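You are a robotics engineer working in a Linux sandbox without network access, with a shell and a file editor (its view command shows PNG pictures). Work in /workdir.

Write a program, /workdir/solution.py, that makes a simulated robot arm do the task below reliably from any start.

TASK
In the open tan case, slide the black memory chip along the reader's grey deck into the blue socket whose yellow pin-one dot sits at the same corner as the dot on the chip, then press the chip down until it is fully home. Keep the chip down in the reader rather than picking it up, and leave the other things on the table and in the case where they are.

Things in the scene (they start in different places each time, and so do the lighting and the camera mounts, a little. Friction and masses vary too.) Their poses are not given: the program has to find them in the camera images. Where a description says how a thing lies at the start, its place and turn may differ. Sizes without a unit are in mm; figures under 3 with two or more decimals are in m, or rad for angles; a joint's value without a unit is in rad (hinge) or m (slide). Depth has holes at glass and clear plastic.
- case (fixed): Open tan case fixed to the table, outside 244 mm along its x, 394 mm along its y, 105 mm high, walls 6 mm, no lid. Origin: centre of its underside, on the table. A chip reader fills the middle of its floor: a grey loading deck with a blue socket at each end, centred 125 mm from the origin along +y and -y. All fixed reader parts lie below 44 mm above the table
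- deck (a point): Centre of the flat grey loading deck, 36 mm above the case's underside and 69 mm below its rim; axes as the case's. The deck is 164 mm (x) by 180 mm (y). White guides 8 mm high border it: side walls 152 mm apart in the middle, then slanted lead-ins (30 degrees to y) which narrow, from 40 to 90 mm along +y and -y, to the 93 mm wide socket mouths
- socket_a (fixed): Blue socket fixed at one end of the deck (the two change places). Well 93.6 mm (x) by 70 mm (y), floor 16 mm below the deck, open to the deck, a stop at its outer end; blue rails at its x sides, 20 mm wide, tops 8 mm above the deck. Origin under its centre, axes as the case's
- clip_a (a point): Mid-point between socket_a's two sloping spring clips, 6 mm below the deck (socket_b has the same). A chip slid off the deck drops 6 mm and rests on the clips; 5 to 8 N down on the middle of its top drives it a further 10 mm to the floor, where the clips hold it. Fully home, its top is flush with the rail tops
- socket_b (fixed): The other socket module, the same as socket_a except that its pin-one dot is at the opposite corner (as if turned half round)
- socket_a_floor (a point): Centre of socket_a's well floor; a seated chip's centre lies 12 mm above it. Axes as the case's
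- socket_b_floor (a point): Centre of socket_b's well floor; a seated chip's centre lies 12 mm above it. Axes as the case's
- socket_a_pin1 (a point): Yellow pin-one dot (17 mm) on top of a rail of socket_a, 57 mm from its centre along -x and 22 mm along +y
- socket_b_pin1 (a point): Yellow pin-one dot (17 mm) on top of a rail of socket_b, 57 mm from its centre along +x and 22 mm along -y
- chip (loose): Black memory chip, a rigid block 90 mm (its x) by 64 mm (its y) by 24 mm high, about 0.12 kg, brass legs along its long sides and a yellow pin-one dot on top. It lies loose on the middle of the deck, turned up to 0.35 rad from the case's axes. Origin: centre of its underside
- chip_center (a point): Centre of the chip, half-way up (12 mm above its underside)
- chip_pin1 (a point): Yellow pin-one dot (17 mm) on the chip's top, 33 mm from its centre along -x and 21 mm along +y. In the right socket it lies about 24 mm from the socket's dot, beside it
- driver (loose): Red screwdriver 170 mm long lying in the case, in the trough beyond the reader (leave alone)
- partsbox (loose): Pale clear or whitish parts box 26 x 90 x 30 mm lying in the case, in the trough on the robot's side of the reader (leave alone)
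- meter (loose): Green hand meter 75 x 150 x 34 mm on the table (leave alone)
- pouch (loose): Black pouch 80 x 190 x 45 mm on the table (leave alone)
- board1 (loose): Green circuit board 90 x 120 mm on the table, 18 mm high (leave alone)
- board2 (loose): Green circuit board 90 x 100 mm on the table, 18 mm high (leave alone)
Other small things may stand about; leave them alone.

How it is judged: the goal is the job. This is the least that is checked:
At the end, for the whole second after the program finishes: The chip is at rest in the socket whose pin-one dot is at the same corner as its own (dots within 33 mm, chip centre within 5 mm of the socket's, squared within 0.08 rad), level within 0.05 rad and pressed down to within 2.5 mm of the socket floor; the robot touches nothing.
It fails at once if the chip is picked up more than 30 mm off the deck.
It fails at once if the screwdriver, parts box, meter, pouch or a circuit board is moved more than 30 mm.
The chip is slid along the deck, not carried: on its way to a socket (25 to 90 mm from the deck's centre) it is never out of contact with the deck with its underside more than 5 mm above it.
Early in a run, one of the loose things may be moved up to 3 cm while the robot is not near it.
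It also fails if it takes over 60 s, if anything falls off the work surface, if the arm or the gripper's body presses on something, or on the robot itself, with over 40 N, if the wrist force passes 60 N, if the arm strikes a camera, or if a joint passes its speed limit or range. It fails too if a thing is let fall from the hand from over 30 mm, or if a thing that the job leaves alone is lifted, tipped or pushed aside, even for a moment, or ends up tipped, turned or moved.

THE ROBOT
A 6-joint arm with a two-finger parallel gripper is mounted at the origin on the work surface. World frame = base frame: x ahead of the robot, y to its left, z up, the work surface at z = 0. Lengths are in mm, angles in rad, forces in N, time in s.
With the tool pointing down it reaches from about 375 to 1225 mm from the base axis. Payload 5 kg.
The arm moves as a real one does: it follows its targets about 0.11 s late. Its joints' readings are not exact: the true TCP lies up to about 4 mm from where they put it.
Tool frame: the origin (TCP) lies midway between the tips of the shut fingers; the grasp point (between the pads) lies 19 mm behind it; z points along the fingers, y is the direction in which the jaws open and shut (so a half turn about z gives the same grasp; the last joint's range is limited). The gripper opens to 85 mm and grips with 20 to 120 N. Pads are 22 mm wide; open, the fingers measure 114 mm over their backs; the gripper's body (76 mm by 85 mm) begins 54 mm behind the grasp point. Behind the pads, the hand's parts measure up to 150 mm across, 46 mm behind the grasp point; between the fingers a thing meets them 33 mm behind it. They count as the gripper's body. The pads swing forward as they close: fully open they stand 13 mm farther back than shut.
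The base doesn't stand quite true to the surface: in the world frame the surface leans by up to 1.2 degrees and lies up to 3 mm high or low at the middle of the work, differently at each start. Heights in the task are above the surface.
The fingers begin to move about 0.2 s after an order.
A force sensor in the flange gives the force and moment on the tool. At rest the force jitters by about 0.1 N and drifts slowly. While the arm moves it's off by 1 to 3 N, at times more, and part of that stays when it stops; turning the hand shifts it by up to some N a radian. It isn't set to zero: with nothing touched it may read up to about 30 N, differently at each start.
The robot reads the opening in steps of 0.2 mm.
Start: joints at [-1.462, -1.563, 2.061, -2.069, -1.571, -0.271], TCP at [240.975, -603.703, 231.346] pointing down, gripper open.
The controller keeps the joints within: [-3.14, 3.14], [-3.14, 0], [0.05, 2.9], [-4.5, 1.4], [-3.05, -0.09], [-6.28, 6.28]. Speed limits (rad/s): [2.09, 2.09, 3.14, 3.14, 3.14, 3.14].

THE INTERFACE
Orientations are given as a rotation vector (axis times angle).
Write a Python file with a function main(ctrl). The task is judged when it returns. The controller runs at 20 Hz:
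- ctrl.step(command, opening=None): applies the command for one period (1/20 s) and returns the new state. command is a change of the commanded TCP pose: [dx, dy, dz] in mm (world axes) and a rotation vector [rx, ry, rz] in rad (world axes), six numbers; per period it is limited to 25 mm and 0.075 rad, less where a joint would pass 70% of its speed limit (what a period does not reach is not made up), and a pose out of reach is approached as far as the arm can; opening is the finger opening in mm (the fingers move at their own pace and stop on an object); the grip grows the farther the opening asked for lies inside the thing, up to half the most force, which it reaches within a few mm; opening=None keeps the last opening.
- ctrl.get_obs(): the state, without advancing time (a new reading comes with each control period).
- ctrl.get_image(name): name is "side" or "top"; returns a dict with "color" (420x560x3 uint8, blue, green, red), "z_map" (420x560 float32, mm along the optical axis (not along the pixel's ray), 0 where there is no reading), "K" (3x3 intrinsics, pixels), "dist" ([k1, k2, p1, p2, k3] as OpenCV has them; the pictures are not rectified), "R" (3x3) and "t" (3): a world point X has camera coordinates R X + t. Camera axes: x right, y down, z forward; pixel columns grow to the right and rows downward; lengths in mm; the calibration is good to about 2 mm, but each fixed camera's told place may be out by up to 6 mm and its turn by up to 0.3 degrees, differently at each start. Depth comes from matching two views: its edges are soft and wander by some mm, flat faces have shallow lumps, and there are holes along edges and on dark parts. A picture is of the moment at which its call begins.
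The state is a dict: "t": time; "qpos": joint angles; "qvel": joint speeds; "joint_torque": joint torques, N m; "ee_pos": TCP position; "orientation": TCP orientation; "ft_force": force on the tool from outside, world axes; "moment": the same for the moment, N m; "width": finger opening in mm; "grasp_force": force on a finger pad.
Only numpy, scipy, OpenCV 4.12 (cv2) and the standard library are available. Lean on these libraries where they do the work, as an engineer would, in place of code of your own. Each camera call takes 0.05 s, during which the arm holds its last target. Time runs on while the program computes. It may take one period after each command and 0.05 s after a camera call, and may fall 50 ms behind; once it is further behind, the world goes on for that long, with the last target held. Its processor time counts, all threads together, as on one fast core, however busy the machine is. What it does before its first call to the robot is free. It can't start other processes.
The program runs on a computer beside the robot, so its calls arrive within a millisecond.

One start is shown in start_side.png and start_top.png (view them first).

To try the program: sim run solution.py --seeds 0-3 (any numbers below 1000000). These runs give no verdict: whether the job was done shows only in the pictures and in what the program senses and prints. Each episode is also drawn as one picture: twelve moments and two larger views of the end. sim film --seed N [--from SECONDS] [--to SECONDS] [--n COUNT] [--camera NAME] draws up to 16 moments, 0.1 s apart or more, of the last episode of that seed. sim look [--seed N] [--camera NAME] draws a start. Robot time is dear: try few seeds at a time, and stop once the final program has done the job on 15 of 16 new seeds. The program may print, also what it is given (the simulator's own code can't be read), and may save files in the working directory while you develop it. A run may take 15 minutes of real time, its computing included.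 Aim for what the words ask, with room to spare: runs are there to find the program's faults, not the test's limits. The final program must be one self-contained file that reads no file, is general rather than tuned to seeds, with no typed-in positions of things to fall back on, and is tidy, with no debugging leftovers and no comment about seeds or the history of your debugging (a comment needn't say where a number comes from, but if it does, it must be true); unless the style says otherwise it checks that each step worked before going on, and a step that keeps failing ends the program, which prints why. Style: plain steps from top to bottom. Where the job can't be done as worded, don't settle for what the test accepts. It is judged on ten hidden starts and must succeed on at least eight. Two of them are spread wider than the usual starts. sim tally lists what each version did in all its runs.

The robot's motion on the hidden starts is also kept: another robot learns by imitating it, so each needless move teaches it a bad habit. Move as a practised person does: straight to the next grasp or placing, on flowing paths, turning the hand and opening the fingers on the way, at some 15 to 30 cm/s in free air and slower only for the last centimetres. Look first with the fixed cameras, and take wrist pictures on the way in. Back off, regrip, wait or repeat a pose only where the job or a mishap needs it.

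View /workdir/start_side.png

View /workdir/start_top.png

```bash
cd /workdir; ls -la; sim --help; sim run --help; sim look --help; sim film --help; python3 -c "import cv2,scipy,numpy;print(cv2.__version__,scipy.__version__,numpy.__version__)"; nproc
```

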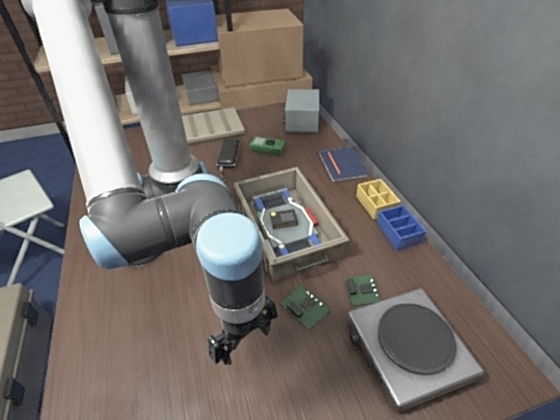

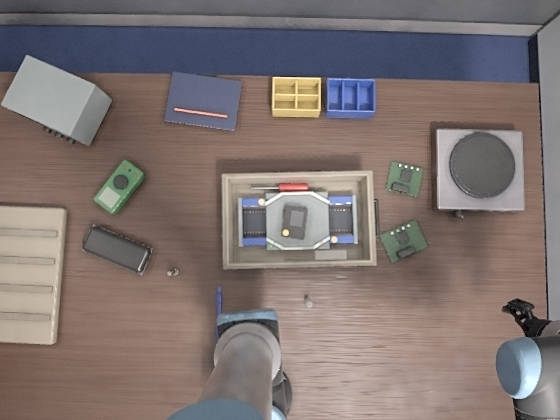

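```text
total 632
drwxr-xr-x  3 agent agent   4096 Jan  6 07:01 .
drwxr-xr-x 23 root  root    4096 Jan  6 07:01 ..
drwxr-xr-x  2 agent agent   4096 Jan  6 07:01 pics
-rw-r--r--  1 agent agent 339453 Jan  1  1970 start_side.png
-rw-r--r--  1 agent agent 294826 Jan  1  1970 start_top.png
usage: sim [-h] {run,look,film,tally} ...

positional arguments:
  {run,look,film,tally}

options:
  -h, --help            show this help message and exit
usage: sim run [-h] [--seeds SEEDS] [--film] program

positional arguments:
  program

options:
  -h, --help     show this help message and exit
  --seeds SEEDS
  --film
usage: sim look [-h] [--seed SEED] [--camera CAMERA]

options:
  -h, --help       show this help message and exit
  --seed SEED
  --camera CAMERA
usage: sim film [-h] [--seed SEED] [--from START] [--to STOP] [--n N]
                [--camera CAMERA]

options:
  -h, --help       show this help message and exit
  --seed SEED
  --from START
  --to STOP
  --n N
  --camera CAMERA
4.12.0 1.16.1 2.3.5
4
```

```bash
cd /workdir; mkdir -p data; cat > cap.py <<'E'
import numpy as np, pickle, time, os
def main(ctrl):
    o=ctrl.get_obs()
    d={'obs':o,'top':[ctrl.get_image('top') for _ in range(3)],'side':[ctrl.get_image('side') for _ in range(2)]}
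    n=len(os.listdir('data'))
    pickle.dump(d,open(f'data/c{n}.pkl','wb'))
    print(n,o)
    for k in ('top','side'):
        i=d[k][0]; print(k,i['K'],i['dist'],i['R'],-i['R'].T@i['t'])
E
time sim run cap.py --seeds 0-7; ls data pics
```

```text
seed 0: ran (1.55 s)
  peaks (forces smoothed over 0.04 s; joint_speed as a share of its limit): {'wrist_N': 0.06, 'joint_speed': 0.0}
  printed:
    3 {'t': 0.0, 'qpos': array([-1.46200197, -1.56330086,  2.06120369, -2.06879946, -1.57079937,
           -0.27100533]), 'qvel': array([ 0.00194867, -0.00109673, -0.00397501, -0.00155781, -0.00322324,
           -0.00010471]), 'joint_torque': array([-3.77353423e-01, -4.12903648e+01, -4.16245553e+01, -4.15459788e+00,
           -6.32610430e-04,  9.11753172e-03]), 'ee_pos': array([ 240.97356872, -603.70077062,  231.34433002]), 'orientation': array([ 2.60076252e+00, -1.76214245e+00,  9.83742817e-05]), 'ft_force': array([  6.55478923,  12.33183172, -20.63881891]), 'moment': array([ 0.39772947, -0.02445023,  0.11231448]), 'grasp_force': 0.0, 'width': 85.47}
    top [[405.27356221   0.         282.14820421]
     [  0.         405.27356221 212.15313708]
     [  0.           0.           1.        ]] [-0.0281346  0.         0.         0.         0.       ] [[ 0.01109593 -0.99986791 -0.01187599]
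     [-0.9968227  -0.01012374 -0.07900639]
     [ 0.07887573  0.0127149  -0.99680337]] [ 430.88718368  -64.44733697 1219.81387193]
    side [[364.40562174   0.         285.51222038]
     [  0.         364.40562174 208.17901303]
     [  0.           0.           1.        ]] [0.01471909 0.         0.         0.         0.        ] [[ 0.94425104 -0.32884296 -0.01588366]
     [-0.23041531 -0.62562214 -0.74532256]
     [ 0.2351569   0.70743144 -0.66651481]] [ 213.07406986 -981.20190251  941.91345378]
seed 1: ran (1.55 s)
  peaks (forces smoothed over 0.04 s; joint_speed as a share of its limit): {'wrist_N': 0.03, 'joint_speed': 0.0}
  printed:
    2 {'t': 0.0, 'qpos': array([-1.46199963, -1.56329867,  2.06120027, -2.06880156, -1.57079884,
           -0.27099909]), 'qvel': array([-0.00057181,  0.00087882, -0.00297263, -0.00031673,  0.0049943 ,
            0.00298438]), 'joint_torque': array([ 7.14358068e-01, -4.20842038e+01, -4.13762764e+01, -4.12940374e+00,
            6.04222529e-02,  2.11171659e-02]), 'ee_pos': array([ 240.97541848, -603.70281772,  231.34533303]), 'orientation': array([ 2.60075726e+00, -1.76214631e+00,  1.02384633e-04]), 'ft_force': array([  1.76279407, -11.94628676,  -5.32712473]), 'moment': array([0.03237659, 0.00296229, 0.01291575]), 'grasp_force': 0.0, 'width': 85.47}
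    top [[405.27356221   0.         282.14820421]
     [  0.         405.27356221 212.15313708]
     [  0.           0.           1.        ]] [-0.0281346  0.         0.         0.         0.       ] [[ 0.01473931 -0.99955117  0.02608081]
     [-0.99773139 -0.01641601 -0.06528847]
     [ 0.06568731 -0.02505933 -0.99752554]] [ 449.68654472  -28.87853551 1200.3546173 ]
    side [[364.40562174   0.         285.51222038]
     [  0.         364.40562174 208.17901303]
     [  0.           0.           1.        ]] [0.01471909 0.         0.         0.         0.        ] [[ 0.95584571 -0.29306385 -0.02173821]
     [-0.21266158 -0.63876092 -0.7394319 ]
     [ 0.20281524  0.7114057  -0.67288031]] [ 244.92631159 -972.18670192  950.92076719]
seed 2: ran (1.55 s)
  peaks (forces smoothed over 0.04 s; joint_speed as a share of its limit): {'wrist_N': 0.02, 'joint_speed': 0.0}
  printed:
    1 {'t': 0.0, 'qpos': array([-1.46199631, -1.5632986 ,  2.06120183, -2.06879951, -1.57080147,
           -0.2709968 ]), 'qvel': array([-0.00099323, -0.00152512,  0.002183  ,  0.00137973,  0.00284295,
           -0.002848  ]), 'joint_torque': array([-6.23951165e-01, -4.11626103e+01, -4.16745875e+01, -4.15947550e+00,
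           -6.65956714e-03, -1.63876016e-02]), 'ee_pos': array([ 240.97650439, -603.70064291,  231.34407752]), 'orientation': array([ 2.60075908e+00, -1.76214559e+00,  9.55131583e-05]), 'ft_force': array([ -0.49246701,  -4.39607182, -17.76223846]), 'moment': array([ 0.11185712, -0.26467082,  0.06323635]), 'grasp_force': 0.0, 'width': 85.47}
    top [[405.27356221   0.         282.14820421]
     [  0.         405.27356221 212.15313708]
     [  0.           0.           1.        ]] [-0.0281346  0.         0.         0.         0.       ] [[ 0.00248797 -0.99900269 -0.04458073]
     [-0.99690355  0.00102602 -0.0786273 ]
     [ 0.07859462  0.04463831 -0.99590678]] [ 423.40555579  -75.50077644 1199.13629088]
    side [[364.40562174   0.         285.51222038]
     [  0.         364.40562174 208.17901303]
     [  0.           0.           1.        ]] [0.01471909 0.         0.         0.         0.        ] [[ 0.95399077 -0.29922141  0.0191875 ]
     [-0.18079367 -0.6251051  -0.75931368]
     [ 0.23919711  0.72090926 -0.65044183]] [ 210.88812995 -975.44370268  938.92394463]
seed 3: ran (1.55 s)
  peaks (forces smoothed over 0.04 s; joint_speed as a share of its limit): {'wrist_N': 0.03, 'joint_speed': 0.0}
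  printed:
    0 {'t': 0.0, 'qpos': array([-1.46199848, -1.56329908,  2.06119931, -2.06879947, -1.57079551,
           -0.27100009]), 'qvel': array([-0.00188556,  0.00200429,  0.00082715,  0.00148301, -0.00034643,
           -0.00214993]), 'joint_torque': array([-9.60544284e-01, -4.19310887e+01, -4.14536938e+01, -4.11350559e+00,
           -2.77290130e-02, -3.23127330e-03]), 'ee_pos': array([ 240.97706379, -603.70235109,  231.34593628]), 'orientation': array([ 2.60076140e+00, -1.76214503e+00,  1.05645745e-04]), 'ft_force': array([5.8784561 , 0.11359919, 0.81702562]), 'moment': array([-0.009682  , -0.07573173,  0.05121987]), 'grasp_force': 0.0, 'width': 85.47}
    top [[405.27356221   0.         282.14820421]
     [  0.         405.27356221 212.15313708]
     [  0.           0.           1.        ]] [-0.0281346  0.         0.         0.         0.       ] [[ 0.0151021  -0.99982633 -0.01091964]
     [-0.99815945 -0.01443363 -0.05890147]
     [ 0.05873363  0.01178908 -0.99820408]] [ 432.10372561  -69.45483946 1229.26960611]
    side [[364.40562174   0.         285.51222038]
     [  0.         364.40562174 208.17901303]
     [  0.           0.           1.        ]] [0.01471909 0.         0.         0.         0.        ] [[ 0.95923115 -0.28117519  0.0285677 ]
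     [-0.16644211 -0.64370942 -0.74695061]
     [ 0.22841328  0.71174342 -0.66426552]] [ 211.58988085 -965.53803939  928.65974219]
seed 4: ran (1.55 s)
  peaks (forces smoothed over 0.04 s; joint_speed as a share of its limit): {'wrist_N': 0.03, 'joint_speed': 0.0}
  printed:
    5 {'t': 0.0, 'qpos': array([-1.46199912, -1.5632986 ,  2.06120114, -2.06879783, -1.57079833,
           -0.27100027]), 'qvel': array([-0.00025982,  0.00110061, -0.00089768, -0.00188364, -0.00083496,
            0.00081252]), 'joint_torque': array([ 6.15303882e-01, -4.23463648e+01, -4.13304675e+01, -4.11861142e+00,
            7.87467179e-03, -1.24309339e-02]), 'ee_pos': array([ 240.97570289, -603.70111975,  231.34430119]), 'orientation': array([ 2.60076197e+00, -1.76214629e+00,  9.82494958e-05]), 'ft_force': array([-14.78578913,  -1.36149474,  -4.40071965]), 'moment': array([-0.06821961,  0.4057401 ,  0.11292612]), 'grasp_force': 0.0, 'width': 85.47}
    top [[405.27356221   0.         282.14820421]
     [  0.         405.27356221 212.15313708]
     [  0.           0.           1.        ]] [-0.0281346  0.         0.         0.         0.       ] [[-0.02730031 -0.99962629  0.0014076 ]
     [-0.99743613  0.02714726 -0.06621319]
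     [ 0.06615023 -0.00321164 -0.99780451]] [ 460.90735094  -55.04508225 1226.75465944]
    side [[364.40562174   0.         285.51222038]
     [  0.         364.40562174 208.17901303]
     [  0.           0.           1.        ]] [0.01471909 0.         0.         0.         0.        ] [[ 0.9355446  -0.35231035 -0.02517366]
     [-0.25735781 -0.6311165  -0.73175059]
     [ 0.2419158   0.69106395 -0.68110745]] [ 216.90807942 -958.39609008  953.29033781]
seed 5: ran (1.55 s)
  peaks (forces smoothed over 0.04 s; joint_speed as a share of its limit): {'wrist_N': 0.03, 'joint_speed': 0.0}
  printed:
    4 {'t': 0.0, 'qpos': array([-1.46199857, -1.56330114,  2.06120064, -2.06880339, -1.57079768,
           -0.27100302]), 'qvel': array([ 0.00114019,  0.00422395, -0.00236007, -0.00335667,  0.00041967,
           -0.00036241]), 'joint_torque': array([-6.05300096e-01, -4.09464367e+01, -4.17859393e+01, -4.14764540e+00,
           -2.59552629e-02,  1.06098449e-02]), 'ee_pos': array([ 240.97641228, -603.70272162,  231.34686928]), 'orientation': array([ 2.60075980e+00, -1.76213857e+00,  1.07771294e-04]), 'ft_force': array([  2.71107514, -14.46436671,  -2.86830799]), 'moment': array([-0.99114886, -0.10452208, -0.41590055]), 'grasp_force': 0.0, 'width': 85.47}
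    top [[405.27356221   0.         282.14820421]
     [  0.         405.27356221 212.15313708]
     [  0.           0.           1.        ]] [-0.0281346  0.         0.         0.         0.       ] [[-0.00691147 -0.99991304 -0.01123167]
     [-0.99759687  0.00766894 -0.06885981]
     [ 0.06893995  0.01072875 -0.99756312]] [ 434.12013198  -72.27800936 1229.47294836]
    side [[364.40562174   0.         285.51222038]
     [  0.         364.40562174 208.17901303]
     [  0.           0.           1.        ]] [0.01471909 0.         0.         0.         0.        ] [[ 0.95432182 -0.29830946 -0.01677287]
     [-0.20761899 -0.62173108 -0.75521177]
     [ 0.2148586   0.72419744 -0.65526624]] [ 219.52485585 -990.08266486  946.72953428]
seed 6: ran (1.55 s)
  peaks (forces smoothed over 0.04 s; joint_speed as a share of its limit): {'wrist_N': 0.04, 'joint_speed': 0.0}
  printed:
    6 {'t': 0.0, 'qpos': array([-1.46200216, -1.56330156,  2.06120045, -2.06880092, -1.57080224,
           -0.27099714]), 'qvel': array([-0.00220828,  0.0031974 ,  0.0005633 , -0.00186775, -0.00101504,
            0.00098915]), 'joint_torque': array([ 4.37496059e-01, -4.18088279e+01, -4.14882664e+01, -4.11212880e+00,
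            5.33978901e-02,  1.01243421e-02]), 'ee_pos': array([ 240.97286423, -603.70310593,  231.34695682]), 'orientation': array([ 2.60075019e+00, -1.76215002e+00,  1.00432604e-04]), 'ft_force': array([-6.32717054, 16.49516022,  1.81418042]), 'moment': array([ 0.50621034,  0.24436053, -0.49722575]), 'grasp_force': 0.0, 'width': 85.47}
    top [[405.27356221   0.         282.14820421]
     [  0.         405.27356221 212.15313708]
     [  0.           0.           1.        ]] [-0.0281346  0.         0.         0.         0.       ] [[ 0.01862163 -0.99978566  0.00904868]
     [-0.99641595 -0.01930425 -0.08235656]
     [ 0.08251359 -0.00748264 -0.99656185]] [ 442.55704501  -50.41410259 1200.97766737]
    side [[364.40562174   0.         285.51222038]
     [  0.         364.40562174 208.17901303]
     [  0.           0.           1.        ]] [0.01471909 0.         0.         0.         0.        ] [[ 0.94834989 -0.31697777 -0.01255283]
     [-0.22104524 -0.63191628 -0.74284643]
     [ 0.22753347  0.70725308 -0.66934416]] [ 227.64110618 -950.20308299  939.60102119]
seed 7: ran (1.55 s)
  peaks (forces smoothed over 0.04 s; joint_speed as a share of its limit): {'wrist_N': 0.03, 'joint_speed': 0.0}
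  printed:
    7 {'t': 0.0, 'qpos': array([-1.46200138, -1.56329851,  2.06119994, -2.06880435, -1.57079833,
           -0.27100254]), 'qvel': array([-0.00147837,  0.00032483, -0.00012213,  0.00082962,  0.00373293,
           -0.00217478]), 'joint_torque': array([-9.43578107e-01, -4.10317892e+01, -4.17305578e+01, -4.11099666e+00,
           -3.66796757e-02, -3.15642663e-02]), 'ee_pos': array([ 240.97461909, -603.7042202 ,  231.3457716 ]), 'orientation': array([ 2.60075717e+00, -1.76214302e+00,  1.06011268e-04]), 'ft_force': array([  3.48337445, -11.56893976,   1.2493489 ]), 'moment': array([-0.26783149, -0.09665681, -0.1211668 ]), 'grasp_force': 0.0, 'width': 85.47}
    top [[405.27356221   0.         282.14820421]
     [  0.         405.27356221 212.15313708]
     [  0.           0.           1.        ]] [-0.0281346  0.         0.         0.         0.       ] [[ 0.03001426 -0.9991043  -0.02982863]
     [-0.99410732 -0.02672773 -0.10505364]
     [ 0.1041623   0.03280597 -0.99401911]] [ 403.36573186  -70.6037169  1207.70349466]
    side [[364.40562174   0.         285.51222038]
     [  0.         364.40562174 208.17901303]
     [  0.           0.           1.        ]] [0.01471909 0.         0.         0.         0.        ] [[ 0.94540817 -0.32535076 -0.0187157 ]
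     [-0.22680104 -0.61562766 -0.75469455]
     [ 0.23401854  0.71773913 -0.65580931]] [ 196.61960986 -991.77446795  926.48800135]
8 run
data:
c0.pkl
c1.pkl
c2.pkl
c3.pkl
c4.pkl
c5.pkl
c6.pkl
c7.pkl

pics:

real	0m36.836s
user	0m0.072s
sys	0m0.016s
```

```bash
cd /workdir; cat > view.py <<'E'
import pickle,numpy as np,cv2
def ortho(im,z,x0,x1,y0,y1,s=2):
    xs=np.arange(x1,x0,-1/s); ys=np.arange(y1,y0,-1/s)
    X,Y=np.meshgrid(xs,ys,indexing='ij')
    P=np.stack([X,Y,np.full_like(X,z)],-1).reshape(-1,3)
    c=P@im['R'].T+im['t']; n=c[:,:2]/c[:,2:]; r=(n**2).sum(1,keepdims=True)
    uv=n*(1+im['dist'][0]*r)*im['K'][0,0]+im['K'][:2,2]
    uv=uv.reshape(*X.shape,2).astype(np.float32)
    return uv
def cloud(im):
    v,u=np.mgrid[:420,:560]
    n=cv2.undistortPoints(np.stack([u,v],-1).reshape(-1,1,2).astype(np.float32),im['K'],np.array(im['dist'])).reshape(420,560,2)
    c=np.dstack([n,np.ones((420,560))])*im['z_map'][...,None]
    return (c-im['t'])@im['R']
if __name__=='__main__':
  A=[];
  for i in range(8):
    d=pickle.load(open(f'data/c{i}.pkl','rb'))
    im=d['top'][0]
    c=cv2.resize(im['color'][150:290,200:400],None,fx=3,fy=3,interpolation=cv2.INTER_CUBIC)
    A.append(c)
  cv2.imwrite('a.png',np.vstack([np.hstack(A[i:i+2]) for i in range(0,8,2)]))
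  d=pickle.load(open(f'data/c3.pkl','rb'))
  B=[]
  for k,sl in (('top',np.s_[150:290,200:400]),('side',np.s_[155:295,190:390])):
    im=d[k][0]; z=cloud(im)[...,2]
    h=cv2.applyColorMap(np.clip((z+10)*2.8,0,255).astype(np.uint8),cv2.COLORMAP_JET); h[im['z_map']==0]=0
    B.append(np.hstack([cv2.resize(a[sl],None,fx=4,fy=4,interpolation=cv2.INTER_NEAREST) for a in (im['color'],h)]))
  cv2.imwrite('b.png',np.vstack(B))
E
python3 view.py
```

View /workdir/a.png

View /workdir/b.png

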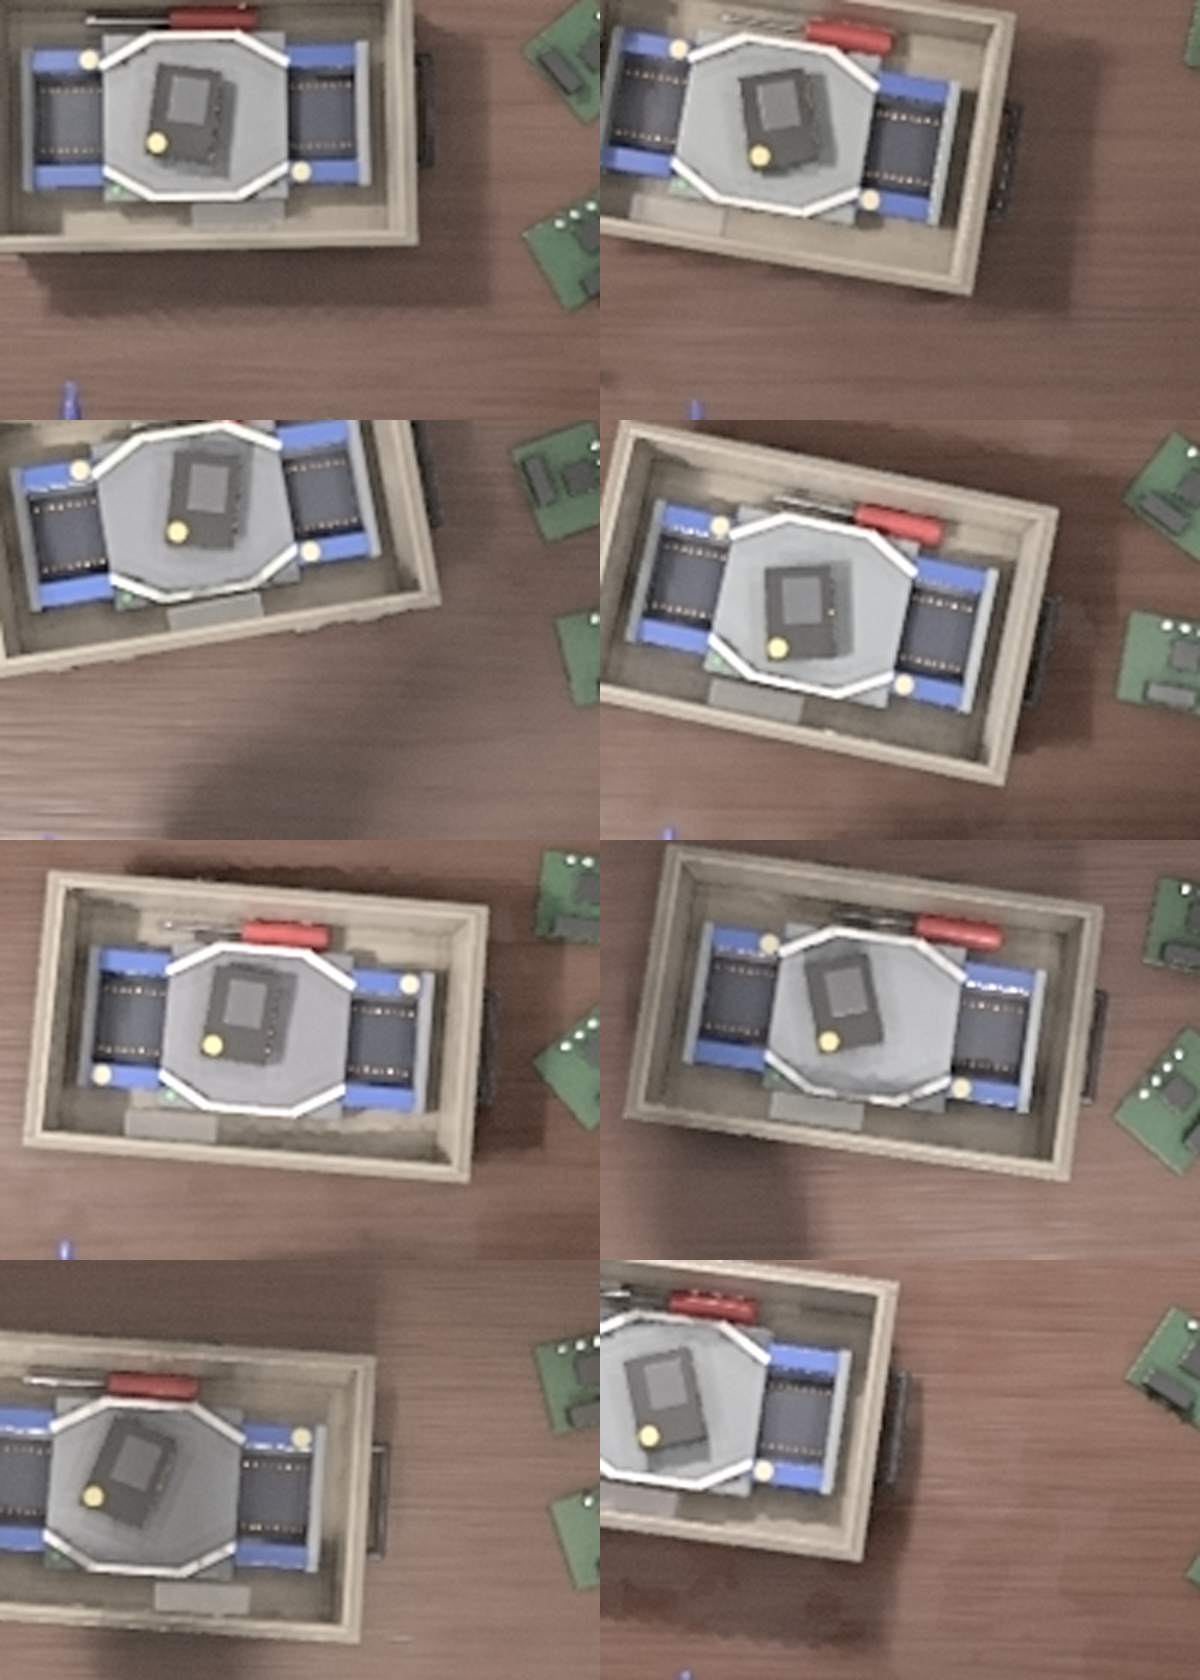

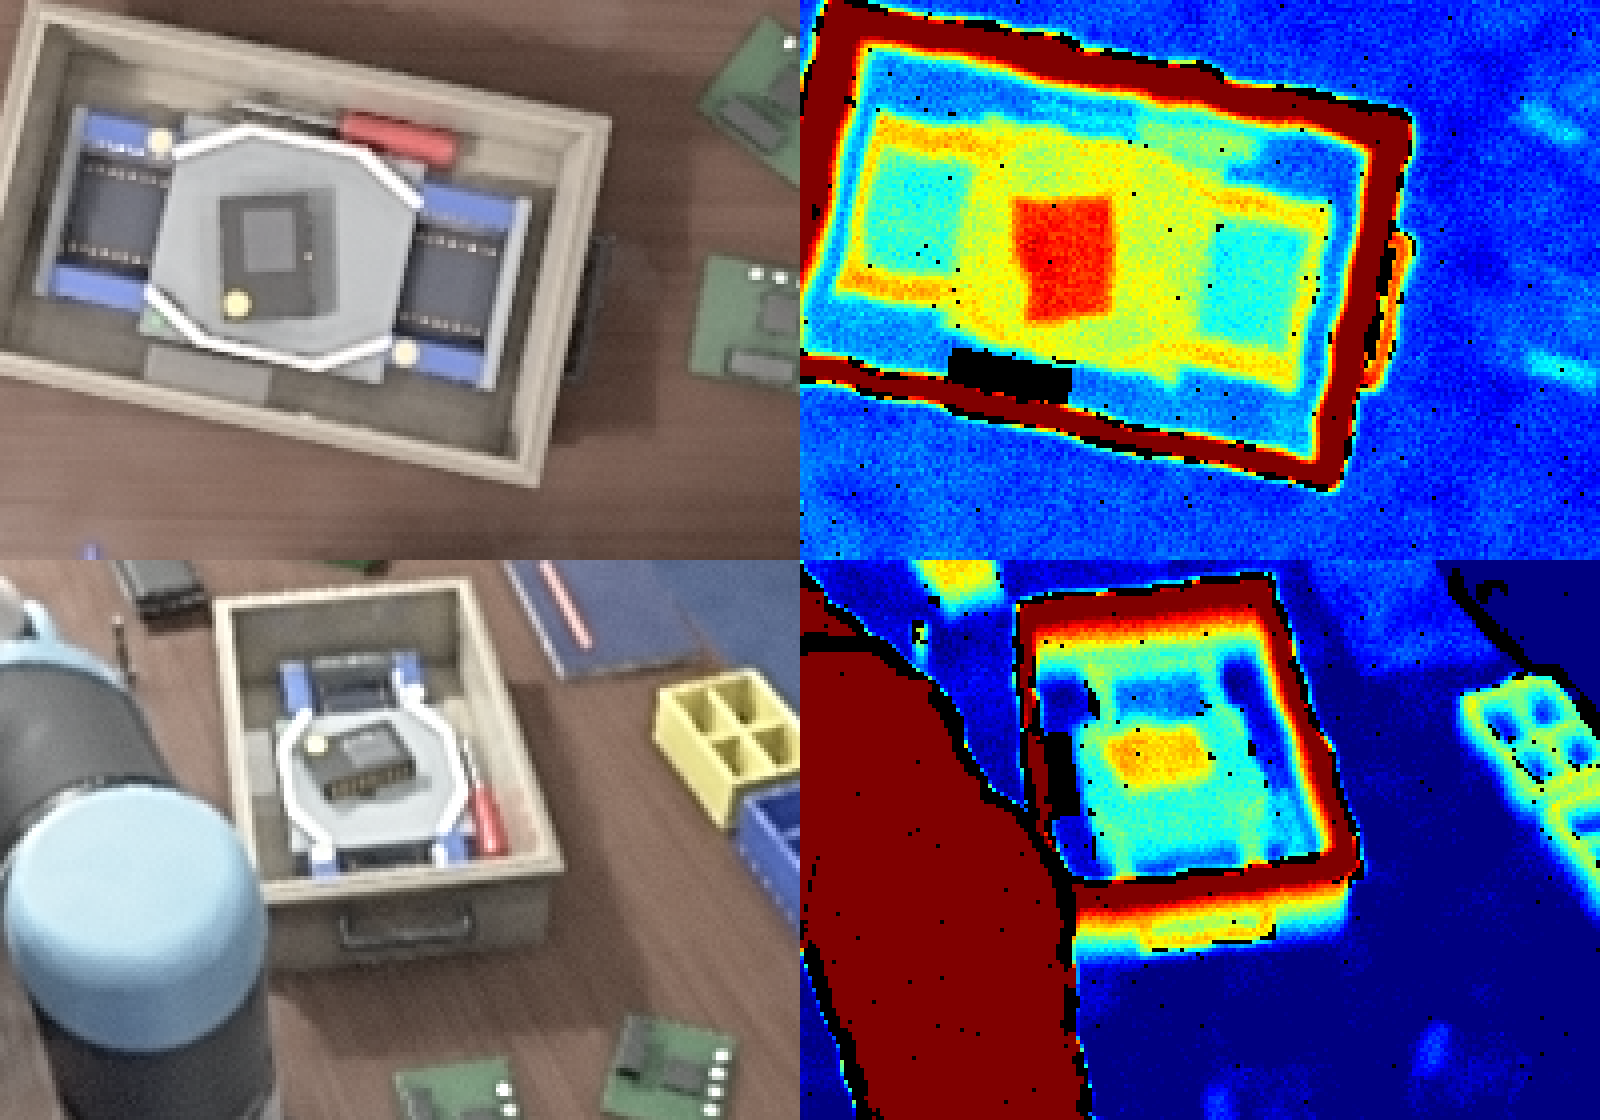

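```bash
cd /workdir; cat > v2.py <<'E'
from view import *
A=[]
for i in range(8):
    d=pickle.load(open(f'data/c{i}.pkl','rb'))
    for k in ('side','top'):
        im=d[k][0]; P=cloud(im); ok=(im['z_map']>0)&(abs(P[...,2])<25)&(P[...,0]>250)&(P[...,0]<850)&(abs(P[...,1]+60)<450)
        Q=P[ok]; M=np.c_[Q[:,0]-570,Q[:,1]+60,np.ones(len(Q))]; w=np.ones(len(Q),bool)
        for t in (10,6,4,3,3):
            c=np.linalg.lstsq(M[w],Q[w,2],rcond=None)[0]; r=Q[:,2]-M@c; w=abs(r)<t
        h=P[...,2]-((P[...,0]-570)*c[0]+(P[...,1]+60)*c[1]+c[2])
        m=((abs(h-102)<10)&(im['z_map']>0)).astype(np.uint8)
        print(i,k,np.round(c*[57.3,57.3,1],2),r[w].std().round(2))
    n,l,s,_=cv2.connectedComponentsWithStats(m)
    for j in range(1,n):
        if s[j,4]>300:
            R=cv2.minAreaRect(P[l==j][:,:2].astype(np.float32)); print('   ',np.round(R[0]),np.round(R[1]),round(R[2],1),np.median(h[l==j]).round(1))
            if max(R[1])>380 and min(R[1])>230: C=R[0]
    uv=ortho(im,60+c[2],C[0]-90,C[0]+90,C[1]-100,C[1]+100,2)
    col=np.mean([x['color'] for x in d['top'][:1]],0).astype(np.uint8)
    a=cv2.remap(col,uv,None,cv2.INTER_CUBIC)
    hh=cv2.remap(h.astype(np.float32),uv,None,cv2.INTER_LINEAR)
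    A.append(np.hstack([a,cv2.applyColorMap(np.clip((hh-20)*5,0,255).astype(np.uint8),cv2.COLORMAP_JET)]))
cv2.imwrite('a.png',np.vstack([np.hstack(A[i:i+2]) for i in range(0,8,2)]))
print(np.abs(d['top'][0]['color'].astype(float)-d['top'][1]['color']).mean(), np.median(np.abs(d['top'][0]['z_map']-d['top'][1]['z_map'])))
E
python3 v2.py
```

View /workdir/a.png

```text
0 side [  1.09   0.31 -10.17] 1.62
0 top [1.03 0.07 1.75] 1.63
    [571.  -4.] [260. 418.] 2.1 99.4
1 side [ 0.49  0.84 -0.25] 1.62
1 top [0.26 0.88 2.24] 1.61
    [574.  46.] [418. 260.] 80.7 99.3
2 side [-0.93 -0.04 -8.  ] 1.62
2 top [-0.75  0.18 -2.46] 1.62
    [620.  -8.] [261. 416.] 10.6 99.0
3 side [-0.38  0.83 -7.95] 1.6
3 top [-0.24  0.57  7.18] 1.62
    [527. -15.] [413. 262.] 78.8 99.5
4 side [-0.01  1.05  5.19] 1.61
4 top [-0.04  0.94 -8.96] 1.62
    [515. -68.] [421. 261.] 85.0 99.7
5 side [-0.84 -0.19  0.76] 1.61
5 top [-0.76 -0.17  1.03] 1.62
    [553. -77.] [416. 260.] 80.3 99.1
6 side [-0.77  0.06  7.48] 1.6
6 top [-0.74  0.04 -0.15] 1.61
    [501.  39.] [416. 263.] 87.3 100.2
7 side [0.62 0.84 1.37] 1.63
7 top [0.76 0.9  4.14] 1.62
    [568. 143.] [416. 259.] 83.3 99.2
1.6386267006802722 2.8309937
```

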